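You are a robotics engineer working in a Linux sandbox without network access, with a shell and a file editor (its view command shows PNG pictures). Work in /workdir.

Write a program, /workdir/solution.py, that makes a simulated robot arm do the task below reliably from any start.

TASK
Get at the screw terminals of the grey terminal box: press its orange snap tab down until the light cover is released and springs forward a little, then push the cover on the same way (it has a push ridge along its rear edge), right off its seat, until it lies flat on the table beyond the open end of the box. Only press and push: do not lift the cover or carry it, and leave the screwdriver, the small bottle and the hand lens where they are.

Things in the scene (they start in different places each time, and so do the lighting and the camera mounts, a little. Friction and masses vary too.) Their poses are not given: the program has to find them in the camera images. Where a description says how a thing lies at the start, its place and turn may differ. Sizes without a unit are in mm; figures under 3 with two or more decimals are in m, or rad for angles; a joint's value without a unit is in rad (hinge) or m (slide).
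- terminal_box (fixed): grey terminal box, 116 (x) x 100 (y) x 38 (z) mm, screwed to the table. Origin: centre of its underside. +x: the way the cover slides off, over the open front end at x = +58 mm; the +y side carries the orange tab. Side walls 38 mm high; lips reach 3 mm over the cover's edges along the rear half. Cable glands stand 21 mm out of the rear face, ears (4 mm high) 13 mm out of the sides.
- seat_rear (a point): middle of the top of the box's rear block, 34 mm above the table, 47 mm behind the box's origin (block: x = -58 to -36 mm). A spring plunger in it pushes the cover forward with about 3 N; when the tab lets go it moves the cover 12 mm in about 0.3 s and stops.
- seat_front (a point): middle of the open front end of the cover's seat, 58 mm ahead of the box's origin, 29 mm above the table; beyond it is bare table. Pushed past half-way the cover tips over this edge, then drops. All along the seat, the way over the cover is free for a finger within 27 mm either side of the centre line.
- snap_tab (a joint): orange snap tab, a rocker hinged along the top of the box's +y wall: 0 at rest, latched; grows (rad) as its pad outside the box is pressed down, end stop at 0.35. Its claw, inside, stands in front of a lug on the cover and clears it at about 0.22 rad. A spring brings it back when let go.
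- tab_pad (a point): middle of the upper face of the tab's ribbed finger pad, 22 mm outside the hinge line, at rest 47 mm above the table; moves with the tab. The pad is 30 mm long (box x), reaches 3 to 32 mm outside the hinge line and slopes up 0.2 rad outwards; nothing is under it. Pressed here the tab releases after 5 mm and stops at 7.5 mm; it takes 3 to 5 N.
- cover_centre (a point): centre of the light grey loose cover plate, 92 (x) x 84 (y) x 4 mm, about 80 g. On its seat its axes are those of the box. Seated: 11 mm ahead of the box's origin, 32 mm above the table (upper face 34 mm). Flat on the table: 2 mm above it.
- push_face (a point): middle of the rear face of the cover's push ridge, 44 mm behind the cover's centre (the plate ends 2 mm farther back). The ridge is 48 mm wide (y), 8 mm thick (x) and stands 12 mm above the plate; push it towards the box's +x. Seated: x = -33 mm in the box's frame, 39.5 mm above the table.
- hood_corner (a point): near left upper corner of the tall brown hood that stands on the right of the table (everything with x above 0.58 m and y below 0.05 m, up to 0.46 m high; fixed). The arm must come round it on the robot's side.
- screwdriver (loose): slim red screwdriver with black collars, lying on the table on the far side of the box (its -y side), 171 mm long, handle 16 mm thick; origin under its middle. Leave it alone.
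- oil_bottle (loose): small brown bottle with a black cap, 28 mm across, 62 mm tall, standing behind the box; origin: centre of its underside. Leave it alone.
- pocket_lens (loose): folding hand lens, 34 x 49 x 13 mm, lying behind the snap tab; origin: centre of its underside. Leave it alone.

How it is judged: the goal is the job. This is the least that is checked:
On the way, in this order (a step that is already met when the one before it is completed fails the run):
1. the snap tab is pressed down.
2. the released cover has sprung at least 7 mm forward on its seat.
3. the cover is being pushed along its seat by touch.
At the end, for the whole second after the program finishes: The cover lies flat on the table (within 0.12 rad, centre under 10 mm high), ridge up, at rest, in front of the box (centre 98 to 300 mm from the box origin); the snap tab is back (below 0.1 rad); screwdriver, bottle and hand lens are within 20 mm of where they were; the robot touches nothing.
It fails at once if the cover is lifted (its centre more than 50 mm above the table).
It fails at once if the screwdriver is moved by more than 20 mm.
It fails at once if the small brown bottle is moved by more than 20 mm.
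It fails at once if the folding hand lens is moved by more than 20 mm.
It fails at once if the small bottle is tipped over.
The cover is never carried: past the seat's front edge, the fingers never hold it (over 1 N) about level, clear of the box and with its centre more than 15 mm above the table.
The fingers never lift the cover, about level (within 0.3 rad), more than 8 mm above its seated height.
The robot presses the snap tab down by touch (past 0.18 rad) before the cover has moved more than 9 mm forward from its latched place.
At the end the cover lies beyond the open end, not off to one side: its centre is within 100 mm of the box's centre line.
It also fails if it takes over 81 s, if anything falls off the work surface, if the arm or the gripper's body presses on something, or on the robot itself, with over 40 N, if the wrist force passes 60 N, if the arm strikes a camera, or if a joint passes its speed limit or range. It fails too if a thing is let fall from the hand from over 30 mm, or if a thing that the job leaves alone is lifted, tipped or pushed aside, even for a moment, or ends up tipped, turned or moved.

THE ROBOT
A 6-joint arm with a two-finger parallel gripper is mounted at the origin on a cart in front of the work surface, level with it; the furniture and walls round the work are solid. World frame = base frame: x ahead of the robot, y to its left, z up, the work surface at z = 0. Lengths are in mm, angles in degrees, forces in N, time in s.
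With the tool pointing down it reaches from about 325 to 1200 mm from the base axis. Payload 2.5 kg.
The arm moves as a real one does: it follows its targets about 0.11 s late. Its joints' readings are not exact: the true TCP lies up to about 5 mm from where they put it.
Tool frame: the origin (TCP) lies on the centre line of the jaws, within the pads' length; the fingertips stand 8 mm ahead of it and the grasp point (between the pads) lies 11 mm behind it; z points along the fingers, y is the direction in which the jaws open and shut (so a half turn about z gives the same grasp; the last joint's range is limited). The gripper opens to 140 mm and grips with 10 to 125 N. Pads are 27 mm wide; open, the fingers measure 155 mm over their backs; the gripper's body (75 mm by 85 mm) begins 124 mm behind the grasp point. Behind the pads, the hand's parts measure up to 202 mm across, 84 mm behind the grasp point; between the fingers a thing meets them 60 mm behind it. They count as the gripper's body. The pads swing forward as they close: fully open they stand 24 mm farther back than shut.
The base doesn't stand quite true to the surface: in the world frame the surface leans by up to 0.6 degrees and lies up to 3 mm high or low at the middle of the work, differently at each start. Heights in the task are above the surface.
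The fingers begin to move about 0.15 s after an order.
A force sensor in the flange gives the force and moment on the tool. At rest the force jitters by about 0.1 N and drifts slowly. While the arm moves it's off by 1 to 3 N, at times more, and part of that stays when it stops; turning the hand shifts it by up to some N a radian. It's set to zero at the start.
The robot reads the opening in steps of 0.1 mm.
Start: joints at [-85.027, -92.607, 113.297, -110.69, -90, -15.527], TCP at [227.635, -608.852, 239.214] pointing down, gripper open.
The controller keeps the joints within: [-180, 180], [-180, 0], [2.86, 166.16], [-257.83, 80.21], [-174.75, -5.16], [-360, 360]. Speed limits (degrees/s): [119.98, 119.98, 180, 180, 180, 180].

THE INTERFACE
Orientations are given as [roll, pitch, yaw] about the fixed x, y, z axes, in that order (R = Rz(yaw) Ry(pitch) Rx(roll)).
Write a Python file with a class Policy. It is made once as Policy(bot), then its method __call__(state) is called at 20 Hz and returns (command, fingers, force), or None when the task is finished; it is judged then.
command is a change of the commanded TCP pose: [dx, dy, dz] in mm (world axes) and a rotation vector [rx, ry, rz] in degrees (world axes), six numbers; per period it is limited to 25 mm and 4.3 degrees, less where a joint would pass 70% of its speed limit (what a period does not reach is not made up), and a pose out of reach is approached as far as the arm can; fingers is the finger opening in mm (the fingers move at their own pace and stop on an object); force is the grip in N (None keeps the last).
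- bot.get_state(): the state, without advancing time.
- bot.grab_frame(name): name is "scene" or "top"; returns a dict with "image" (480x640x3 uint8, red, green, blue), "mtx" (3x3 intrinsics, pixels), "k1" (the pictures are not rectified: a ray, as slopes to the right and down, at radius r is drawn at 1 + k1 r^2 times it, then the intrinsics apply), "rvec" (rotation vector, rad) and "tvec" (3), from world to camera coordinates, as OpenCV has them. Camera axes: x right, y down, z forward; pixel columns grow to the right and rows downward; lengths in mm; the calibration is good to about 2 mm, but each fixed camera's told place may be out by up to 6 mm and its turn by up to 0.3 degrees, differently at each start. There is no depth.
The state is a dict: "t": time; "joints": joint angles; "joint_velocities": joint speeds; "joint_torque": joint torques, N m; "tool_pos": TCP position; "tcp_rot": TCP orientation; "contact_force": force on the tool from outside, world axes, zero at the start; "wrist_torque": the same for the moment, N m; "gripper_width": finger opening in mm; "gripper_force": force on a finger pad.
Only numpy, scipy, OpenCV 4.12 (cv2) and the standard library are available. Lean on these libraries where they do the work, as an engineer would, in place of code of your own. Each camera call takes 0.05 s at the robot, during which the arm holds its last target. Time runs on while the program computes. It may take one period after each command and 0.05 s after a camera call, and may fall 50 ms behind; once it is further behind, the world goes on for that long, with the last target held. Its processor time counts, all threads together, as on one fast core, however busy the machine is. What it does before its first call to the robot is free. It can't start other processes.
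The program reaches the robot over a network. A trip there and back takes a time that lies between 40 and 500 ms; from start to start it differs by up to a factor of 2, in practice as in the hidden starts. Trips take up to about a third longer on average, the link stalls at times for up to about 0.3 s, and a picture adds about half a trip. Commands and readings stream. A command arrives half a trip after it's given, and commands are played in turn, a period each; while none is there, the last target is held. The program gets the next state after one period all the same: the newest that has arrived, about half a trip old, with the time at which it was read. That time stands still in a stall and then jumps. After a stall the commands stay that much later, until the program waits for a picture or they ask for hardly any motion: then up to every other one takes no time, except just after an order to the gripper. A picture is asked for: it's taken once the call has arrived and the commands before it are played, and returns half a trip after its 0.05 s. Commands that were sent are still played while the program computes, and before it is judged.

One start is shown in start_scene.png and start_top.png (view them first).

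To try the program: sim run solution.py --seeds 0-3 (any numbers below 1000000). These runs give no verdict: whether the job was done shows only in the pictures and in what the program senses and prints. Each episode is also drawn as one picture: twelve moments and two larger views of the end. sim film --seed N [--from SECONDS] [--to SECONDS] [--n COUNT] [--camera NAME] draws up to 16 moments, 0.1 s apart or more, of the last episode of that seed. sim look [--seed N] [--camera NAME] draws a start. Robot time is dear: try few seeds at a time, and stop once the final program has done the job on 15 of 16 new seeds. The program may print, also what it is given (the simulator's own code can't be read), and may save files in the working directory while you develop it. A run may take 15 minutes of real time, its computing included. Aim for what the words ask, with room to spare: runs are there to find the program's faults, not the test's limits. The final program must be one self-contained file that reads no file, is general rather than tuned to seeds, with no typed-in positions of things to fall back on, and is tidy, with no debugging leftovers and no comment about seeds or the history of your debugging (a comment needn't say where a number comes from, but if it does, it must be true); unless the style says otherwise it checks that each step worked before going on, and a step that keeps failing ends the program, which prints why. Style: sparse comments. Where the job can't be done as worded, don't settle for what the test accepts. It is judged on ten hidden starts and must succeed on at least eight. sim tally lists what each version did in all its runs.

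View /workdir/start_scene.png

View /workdir/start_top.png

```bash
cd /workdir; ls -la; sim --help; sim run --help; sim look --help; sim film --help; python3 -V; nproc
```

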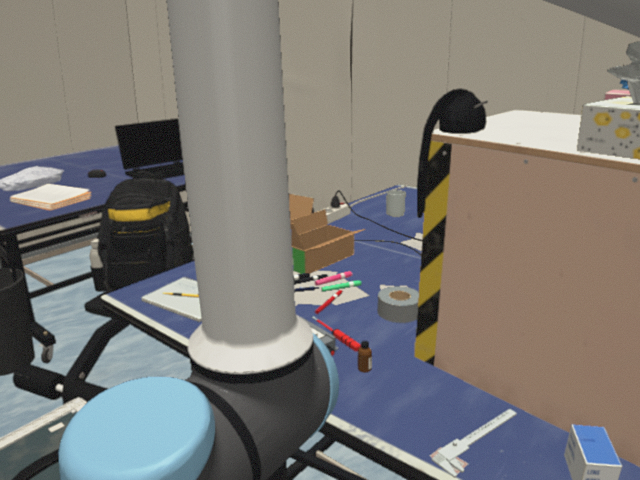

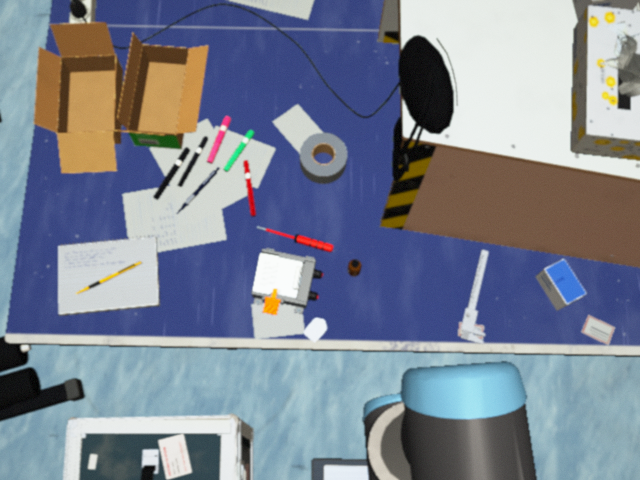

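```text
total 944
drwxr-xr-x  3 agent agent   4096 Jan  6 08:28 .
drwxr-xr-x 23 root  root    4096 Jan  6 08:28 ..
drwxr-xr-x  2 agent agent   4096 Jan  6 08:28 pics
-rw-r--r--  1 agent agent 491363 Jan  1  1970 start_scene.png
-rw-r--r--  1 agent agent 459417 Jan  1  1970 start_top.png
usage: sim [-h] {run,look,film,tally} ...

positional arguments:
  {run,look,film,tally}

options:
  -h, --help            show this help message and exit
usage: sim run [-h] [--seeds SEEDS] [--film] program

positional arguments:
  program

options:
  -h, --help     show this help message and exit
  --seeds SEEDS
  --film
usage: sim look [-h] [--seed SEED] [--camera CAMERA]

options:
  -h, --help       show this help message and exit
  --seed SEED
  --camera CAMERA
usage: sim film [-h] [--seed SEED] [--from START] [--to STOP] [--n N]
                [--camera CAMERA]

options:
  -h, --help       show this help message and exit
  --seed SEED
  --from START
  --to STOP
  --n N
  --camera CAMERA
Python 3.13.15
4
```

```bash
cd /workdir; mkdir -p dev; cat > dev/grab.py <<'E'
import numpy as np, pickle, time, os
class Policy:
    def __init__(s,bot):
        s.bot=bot
    def __call__(s,st):
        print(st)
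        d={n:s.bot.grab_frame(n) for n in('top','scene')}
        print(s.bot.get_state()['t'])
        for n in d: print(n,{k:v for k,v in d[n].items() if k!='image'})
        k=len([f for f in os.listdir('/workdir/dev') if f.startswith('f_')])
        pickle.dump(d,open('/workdir/dev/f_%03d.pkl'%k,'wb'))
        return None
E
time sim run dev/grab.py --seeds 0-3; ls dev pics; sim tally
```

```text
seed 0: ran (1.82 s)
  peaks (forces smoothed over 0.04 s; joint_speed as a share of its limit): {'wrist_N': 0.04, 'joint_speed': 0.0}
  printed:
    {'t': 0.0, 'joints': array([ -85.02718835,  -92.60729578,  113.29715039, -110.68963208,
            -90.00016397,  -15.52781067]), 'joint_velocities': array([ 0.05322597, -0.043604  , -0.14463432, -0.02602191, -0.12975467,
           -0.00582298]), 'joint_torque': array([-1.88467152e-01, -4.01080776e+01, -4.48190512e+01, -4.28236001e+00,
            5.53215596e-03,  1.68736308e-03]), 'tool_pos': array([ 227.63252927, -608.84727778,  239.20939491]), 'tcp_rot': array([ 1.79999902e+02,  2.58299300e-04, -6.94993777e+01]), 'contact_force': array([0., 0., 0.]), 'wrist_torque': array([-3.80336586e-05, -5.35145728e-04,  3.23715216e-04]), 'gripper_force': 0.0, 'gripper_width': 140.03000000000003}
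    0.45
    top {'mtx': array([[733.93376054,   0.        , 306.7357247 ],
           [  0.        , 733.93376054, 243.58805775],
           [  0.        ,   0.        ,   1.        ]]), 'k1': -0.0036458424601004897, 'rvec': array([ 2.11215523, -2.00629918,  0.29040807]), 'tvec': array([ 206.00959419,  610.27101199, 1411.48907424])}
    scene {'mtx': array([[517.47693745,   0.        , 307.89073783],
           [  0.        , 517.47693745, 234.50621051],
           [  0.        ,   0.        ,   1.        ]]), 'k1': -0.08947293086853035, 'rvec': array([ 1.73203664, -0.82978866,  0.55739357]), 'tvec': array([-172.29556824,  423.19556819,  575.6625276 ])}
seed 1: ran (1.87 s)
  peaks (forces smoothed over 0.04 s; joint_speed as a share of its limit): {'wrist_N': 0.03, 'joint_speed': 0.0}
  printed:
    {'t': 0.0, 'joints': array([ -85.02688201,  -92.60701451,  113.29672301, -110.6899264 ,
            -90.00008323,  -15.52700832]), 'joint_velocities': array([-0.02406699,  0.01512271, -0.10021722,  0.00613792,  0.12759703,
            0.10458057]), 'joint_torque': array([ 3.43774987e-01, -4.05453233e+01, -4.47218528e+01, -4.26934990e+00,
            3.01010036e-02,  3.62282746e-03]), 'tool_pos': array([ 227.6368193 , -608.85222376,  239.21181643]), 'tcp_rot': array([ 1.79999861e+02, -1.87667735e-04, -6.94998737e+01]), 'contact_force': array([0., 0., 0.]), 'wrist_torque': array([0.00620264, 0.00413486, 0.00233722]), 'gripper_force': 0.0, 'gripper_width': 140.03000000000003}
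    0.4833
    top {'mtx': array([[733.93376054,   0.        , 306.7357247 ],
           [  0.        , 733.93376054, 243.58805775],
           [  0.        ,   0.        ,   1.        ]]), 'k1': -0.0036458424601004897, 'rvec': array([ 2.08121189, -2.07832516,  0.26188382]), 'tvec': array([ 219.43778911,  564.09122506, 1425.23172846])}
    scene {'mtx': array([[517.47693745,   0.        , 307.89073783],
           [  0.        , 517.47693745, 234.50621051],
           [  0.        ,   0.        ,   1.        ]]), 'k1': -0.08947293086853035, 'rvec': array([ 1.75534358, -0.81654793,  0.57600208]), 'tvec': array([-183.19898603,  430.05402174,  554.19015237])}
seed 2: ran (1.78 s)
  peaks (forces smoothed over 0.04 s; joint_speed as a share of its limit): {'wrist_N': 0.05, 'joint_speed': 0.0}
  printed:
    {'t': 0.0, 'joints': array([ -85.02647126,  -92.60700452,  113.2969219 , -110.689664  ,
            -90.0004146 ,  -15.52675885]), 'joint_velocities': array([-0.03100174, -0.05817052,  0.05588349,  0.06345788,  0.08222773,
           -0.09758544]), 'joint_torque': array([-3.12093670e-01, -4.00211400e+01, -4.48401132e+01, -4.28522994e+00,
            1.11889214e-03, -2.72390407e-03]), 'tool_pos': array([ 227.6388479 , -608.84725431,  239.20888681]), 'tcp_rot': array([ 1.79999668e+02,  3.55118875e-04, -6.94997124e+01]), 'contact_force': array([0., 0., 0.]), 'wrist_torque': array([-9.52176118e-05,  9.01108557e-04,  6.79520062e-04]), 'gripper_force': 0.0, 'gripper_width': 140.03000000000003}
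    0.4333
    top {'mtx': array([[733.93376054,   0.        , 306.7357247 ],
           [  0.        , 733.93376054, 243.58805775],
           [  0.        ,   0.        ,   1.        ]]), 'k1': -0.0036458424601004897, 'rvec': array([ 2.08694291, -2.02975171,  0.27545226]), 'tvec': array([ 209.76234232,  587.68032249, 1437.54340251])}
    scene {'mtx': array([[517.47693745,   0.        , 307.89073783],
           [  0.        , 517.47693745, 234.50621051],
           [  0.        ,   0.        ,   1.        ]]), 'k1': -0.08947293086853035, 'rvec': array([ 1.75482385, -0.80824939,  0.58335694]), 'tvec': array([-187.1029502 ,  414.08217087,  583.42379775])}
seed 3: ran (1.68 s)
  peaks (forces smoothed over 0.04 s; joint_speed as a share of its limit): {'wrist_N': 0.03, 'joint_speed': 0.0}
  printed:
    {'t': 0.0, 'joints': array([ -85.02676797,  -92.60706345,  113.29661048, -110.68968376,
            -89.99967611,  -15.52716796]), 'joint_velocities': array([-0.04673009,  0.07246367,  0.03257549,  0.04825113, -0.02370872,
           -0.07491968]), 'joint_torque': array([-4.70715882e-01, -4.04060860e+01, -4.47569120e+01, -4.26967082e+00,
           -1.53917088e-02, -5.10268320e-04]), 'tool_pos': array([ 227.64048655, -608.8511015 ,  239.21312799]), 'tcp_rot': array([-1.79999725e+02, -2.18440450e-04, -6.94996000e+01]), 'contact_force': array([0., 0., 0.]), 'wrist_torque': array([-0.004883  ,  0.00076481,  0.00372243]), 'gripper_force': 0.0, 'gripper_width': 140.03000000000003}
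    0.325
    top {'mtx': array([[733.93376054,   0.        , 306.7357247 ],
           [  0.        , 733.93376054, 243.58805775],
           [  0.        ,   0.        ,   1.        ]]), 'k1': -0.0036458424601004897, 'rvec': array([ 2.13324759, -1.9924147 ,  0.28254228]), 'tvec': array([ 186.82482949,  591.17015949, 1429.83540467])}
    scene {'mtx': array([[517.47693745,   0.        , 307.89073783],
           [  0.        , 517.47693745, 234.50621051],
           [  0.        ,   0.        ,   1.        ]]), 'k1': -0.08947293086853035, 'rvec': array([ 1.76482888, -0.76038943,  0.59757116]), 'tvec': array([-186.3021418 ,  417.30677961,  568.87599423])}
4 run
dev:
f_000.pkl
f_001.pkl
f_002.pkl
f_003.pkl
grab.py

pics:
version 1, dev/grab.py: 4 runs, on seeds 0-3; peak wrist force 0 N, highest fall 0 mm, largest shift of a thing to be left alone 0 mm
The program as it stands hasn't run.

real	0m6.825s
user	0m0.021s
sys	0m0.017s
```

```bash
cd /workdir; sim run dev/grab.py --seeds 4-11 >/dev/null; cat > dev/v.py <<'E'
import pickle,cv2,numpy as np,glob
T=[];
for f in sorted(glob.glob('dev/f_*.pkl')):
    d=pickle.load(open(f,'rb'))
    for n in d:
        R=cv2.Rodrigues(d[n]['rvec'])[0]; print(n,(-R.T@d[n]['tvec']).round(),end=' ')
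    print()
    T.append(cv2.resize(d['top']['image'][190:370,150:390,::-1],None,fx=2,fy=2,interpolation=cv2.INTER_CUBIC))
cv2.imwrite('dev/a.png',np.vstack([np.hstack(T[i:i+4]) for i in (0,4,8)]))
d=pickle.load(open('dev/f_000.pkl','rb'))
cv2.imwrite('dev/b.png',cv2.resize(d['top']['image'][220:360,220:380,::-1],None,fx=7,fy=7,interpolation=cv2.INTER_CUBIC))
E
python3 dev/v.py
```

View /workdir/dev/a.png

View /workdir/dev/b.png

```text
top [ 154.  194. 1539.] scene [-196. -405.  575.] 
top [ 168.  209. 1528.] scene [-195. -418.  573.] 
top [ 180.  207. 1524.] scene [-174. -396.  582.] 
top [ 151.  188. 1548.] scene [-200. -419.  576.] 
top [ 161.  205. 1516.] scene [-211. -412.  564.] 
top [ 143.  192. 1548.] scene [-190. -391.  570.] 
top [ 178.  209. 1523.] scene [-180. -391.  606.] 
top [ 162.  185. 1551.] scene [-173. -387.  606.] 
top [ 150.  206. 1549.] scene [-194. -381.  580.] 
top [ 167.  195. 1555.] scene [-204. -395.  576.] 
top [ 148.  213. 1541.] scene [-208. -397.  597.] 
top [ 139.  209. 1515.] scene [-210. -389.  591.]
```

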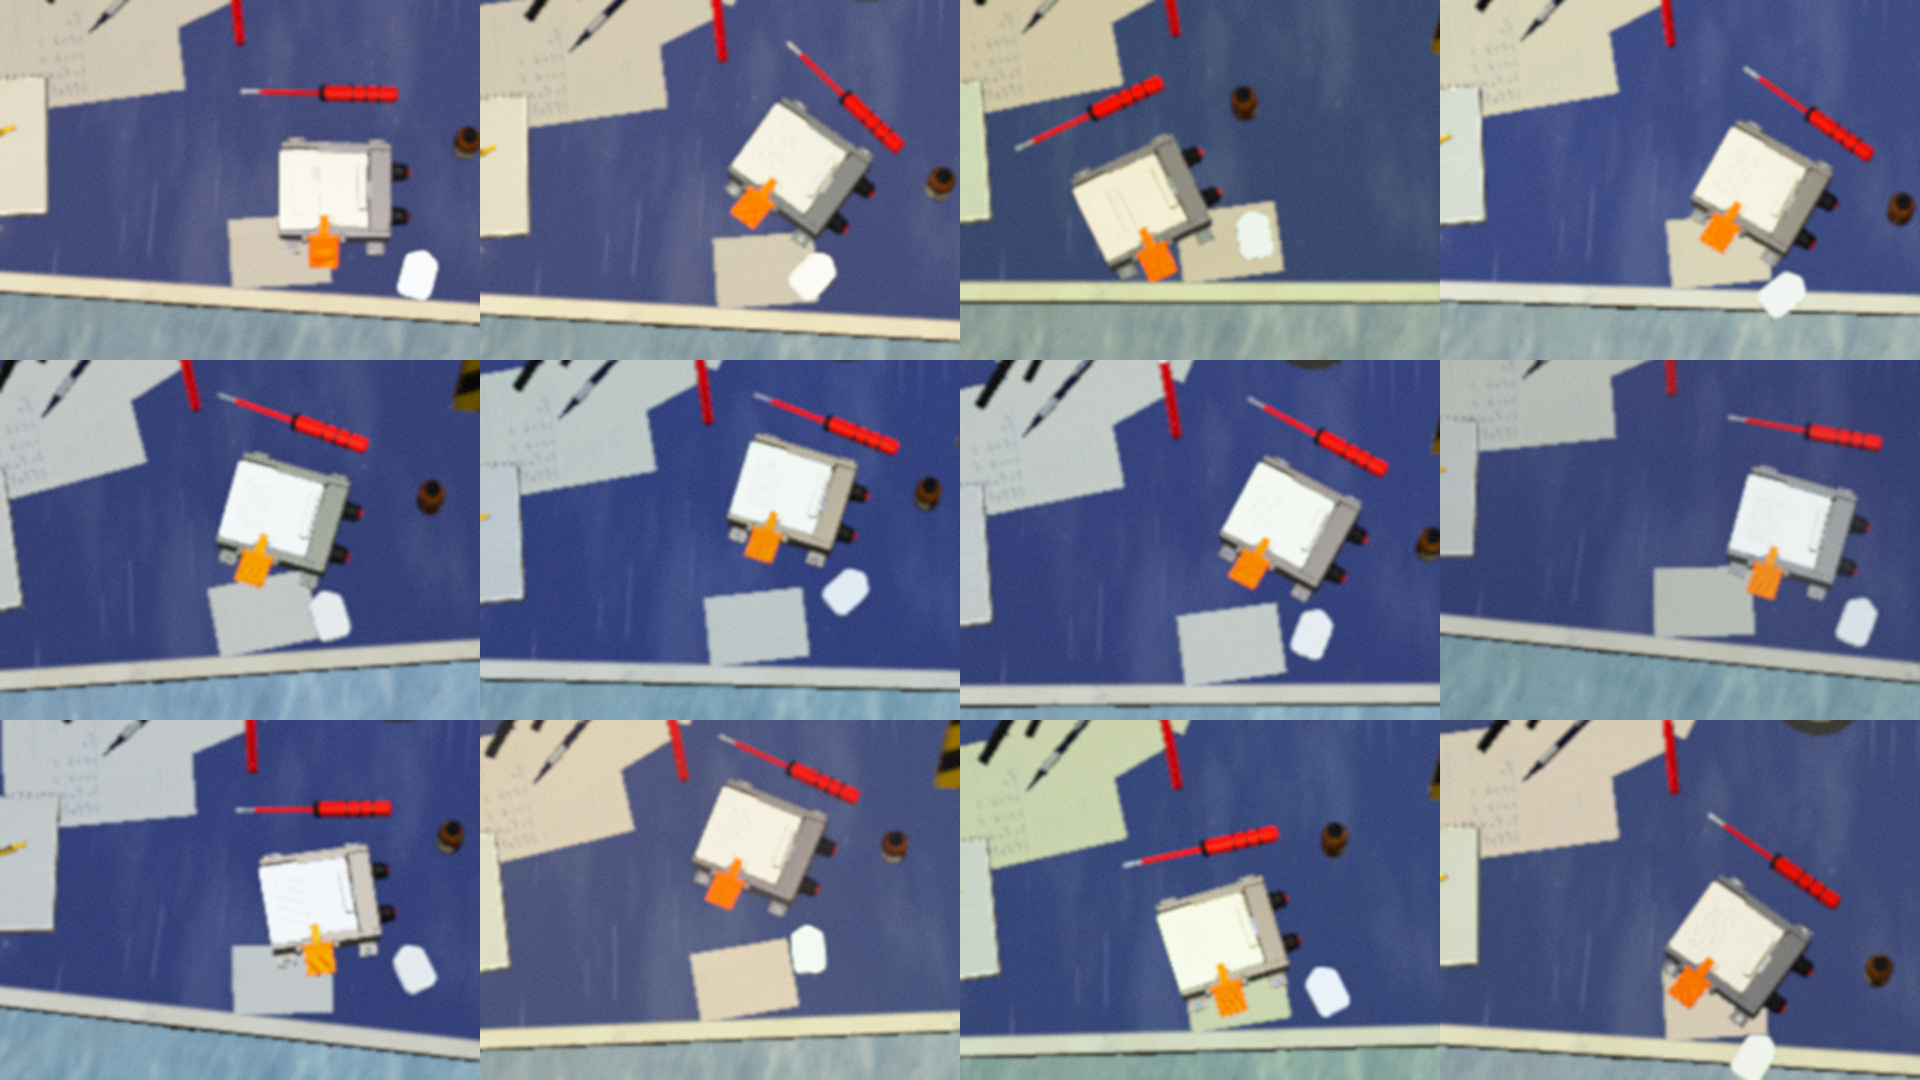

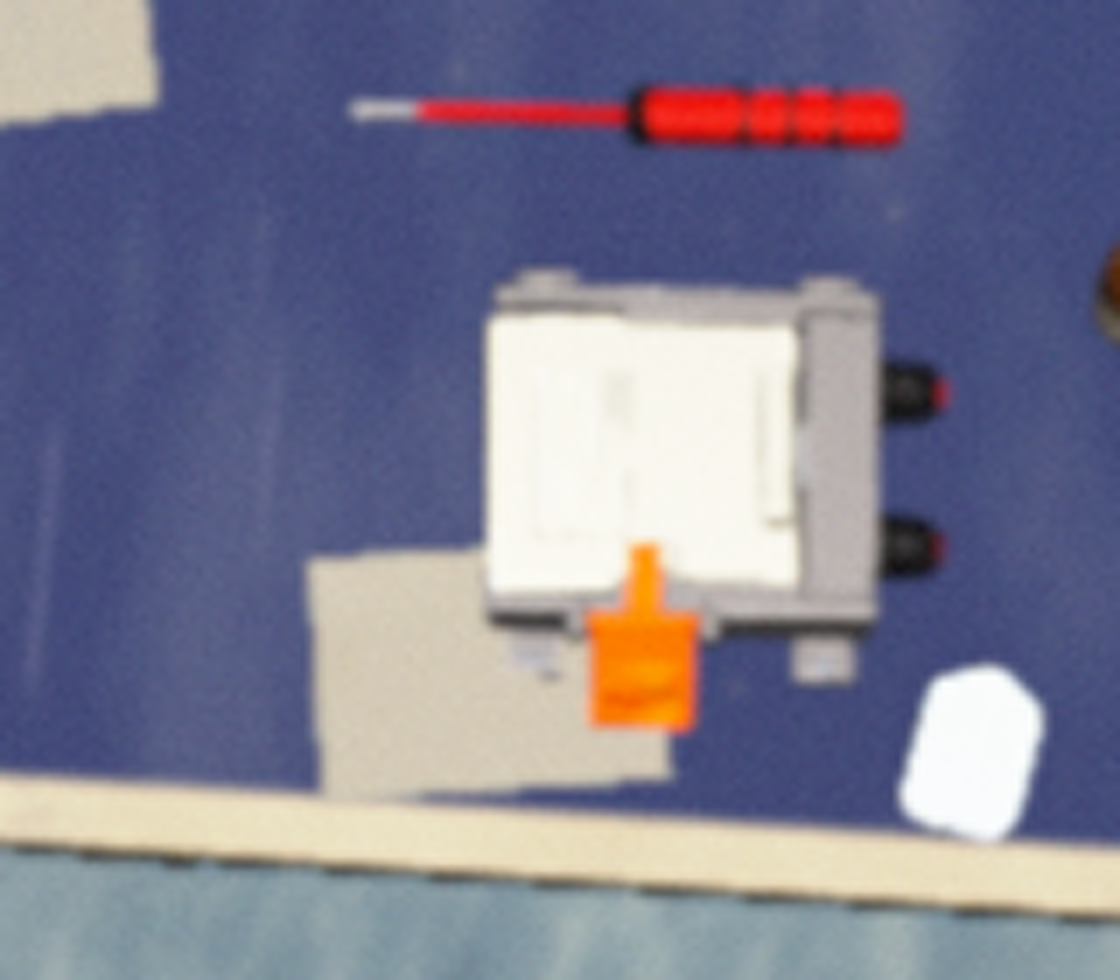

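```bash
cd /workdir; cat > dev/vis.py <<'E'
import numpy as np, cv2
from scipy import ndimage, optimize

class View:
    def __init__(self, frame):
        self.rgb = frame["image"]
        self.img = frame["image"].astype(np.float32)
        self.mtx = np.asarray(frame["mtx"], float)
        self.dist = np.array([frame["k1"], 0.0, 0.0, 0.0])
        self.rot = cv2.Rodrigues(np.asarray(frame["rvec"], float))[0]
        self.tvec = np.asarray(frame["tvec"], float)
        self.eye = -self.rot.T @ self.tvec

    def project(self, pts):
        cam = pts @ self.rot.T + self.tvec
        ray = cam[..., :2] / cam[..., 2:]
        ray = ray * (1 + self.dist[0] * (ray ** 2).sum(-1, keepdims=True))
        return ray @ self.mtx[:2, :2].T + self.mtx[:2, 2]

    def on_plane(self, pixel, z):
        ray = cv2.undistortPoints(np.array([[pixel]], float), self.mtx, self.dist).ravel()
        ray = self.rot.T @ np.append(ray, 1.0)
        return self.eye + ray * (z - self.eye[2]) / ray[2]

    def sample(self, pts):
        px = self.project(pts).reshape(-1, pts.shape[-2], 2).astype(np.float32)
        out = cv2.remap(self.img, px, None, cv2.INTER_LINEAR, borderMode=cv2.BORDER_REPLICATE)
        return out.reshape(pts.shape)

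def place(pose, pts):
    c, s = np.cos(pose[2]), np.sin(pose[2])
    return np.asarray(pts, float) @ np.array([[c, s, 0], [-s, c, 0], [0, 0, 1]]) + [pose[0], pose[1], 0]
E
cat > dev/t1.py <<'E'
import sys; sys.path.insert(0,'dev')
from vis import *
import pickle,glob
T=[]
def grid(x0,x1,y0,y1,z,st=4):
    X,Y=np.meshgrid(np.arange(x0,x1+.1,st),np.arange(y0,y1+.1,st)); return np.stack([X,Y,X*0+z],-1)
for f in sorted(glob.glob('dev/f_*.pkl')):
    v=View(pickle.load(open(f,'rb'))['top'])
    h=cv2.cvtColor(v.rgb,cv2.COLOR_RGB2HSV)
    m=cv2.inRange(h,(7,180,170),(24,255,255))
    m=cv2.morphologyEx(m,cv2.MORPH_OPEN,np.ones((5,5),np.uint8))
    n,l,s,c=cv2.connectedComponentsWithStats(m)
    i=1+np.argmax(s[1:,4]); p=v.on_plane(c[i],47)
    print(s[1:,4],p.round(),np.median(h[l==i],0),end=' ')
    def edge(pose,a,b,n):
        P=np.linspace(a,b,16); n=np.array(n)*2.
        return (v.sample(place(pose,P-n))-v.sample(place(pose,P+n)))
    def sc(pose):
        r=0
        for a,b,n in [((57,-38,34),(57,38,34),(1,0,0)),((-30,-40,34),(52,-40,34),(0,-1,0)),((-58,-45,35),(-58,45,35),(-1,0,0)),((-30,40,34),(52,40,34),(0,1,0))]:
            r+=np.sqrt(np.maximum(edge(pose,a,b,n).mean(1),0)+1).mean()
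        return -r
    best=min(((sc(q),q) for yaw in np.radians(np.arange(30,150,2)) for x in (0,4,8,12,16) for q in [(*(p-place((0,0,yaw),(x,68,0)))[:2],yaw)]))
    r=optimize.minimize(sc,best[1],method='Nelder-Mead',options=dict(initial_simplex=np.array(best[1])+np.vstack([np.zeros(3),np.diag([2,2,.03])])))
    print(r.x.round(2),np.degrees(r.x[2]).round(1),r.fun,place((0,0,-r.x[2]),p-[*r.x[:2],0]).round(1))
    T.append(v.sample(place(r.x,grid(-100,100,-100,100,34,.25))))
A=np.mean(T,0)[:,:,::-1].astype(np.uint8).copy()
for k in range(0,801,40):
    cv2.line(A,(k,0),(k,8 if k%200 else 20),(0,255,0));cv2.line(A,(0,k),(8 if k%200 else 20,k),(0,255,0))
    for j in range(0,801,40): cv2.circle(A,(k,j),1,(0,200,0),-1)
cv2.imwrite('dev/a.png',A)
E
python3 dev/t1.py
```

View /workdir/dev/a.png

```text
[215] [436. 207.  47.] [ 15. 255. 251.] [504.51 201.33   1.63] 93.2 -29.444610595703125 [ 9.8 67.8 47. ]
[224] [503. 276.  47.] [ 16. 255. 251.] [554.62 230.46   1.01] 57.6 -30.481639862060547 [10.7 67.5 47. ]
[238] [410. 339.  47.] [ 15.  255.  247.5] [475.49 359.53   2.04] 116.7 -30.18448829650879 [10.9 67.4 47. ]
[193] [458. 259.  47.] [ 16. 255. 251.] [512.54 218.62   1.09] 62.6 -30.410484313964844 [10.9 67.  47. ]
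[213] [481. 266.  47.] [ 19. 255. 245.] [541.46 234.2    1.24] 70.9 -31.468761444091797 [10.1 67.1 47. ]
[200] [522. 253.  47.] [ 17. 255. 242.] [583.78 225.08   1.3 ] 74.2 -30.828083038330078 [10.4 67.6 47. ]
[218] [508. 243.  47.] [ 17. 255. 245.] [562.52 201.82   1.08] 61.7 -32.21117401123047 [10.9 67.5 47. ]
[189] [463. 197.  47.] [ 16. 222. 237.] [528.21 175.01   1.4 ] 80.2 -30.41876983642578 [10.2 68.  47. ]
[193] [466. 224.  47.] [ 20. 255. 244.] [533.96 232.4    1.84] 105.3 -29.66189193725586 [ 9.7 68.1 47. ]
[197] [532. 279.  47.] [ 15. 241. 250.] [589.32 241.98   1.15] 65.7 -29.45073699951172 [10.1 67.7 47. ]
[194] [426. 261.  47.] [ 17. 255. 247.] [493.82 270.41   1.85] 106.1 -29.74428367614746 [10.2 67.9 47. ]
[212] [438. 284.  47.] [ 14. 255. 245.] [488.97 240.38   1.01] 58.1 -31.704814910888672 [10.5 66.5 47. ]
```

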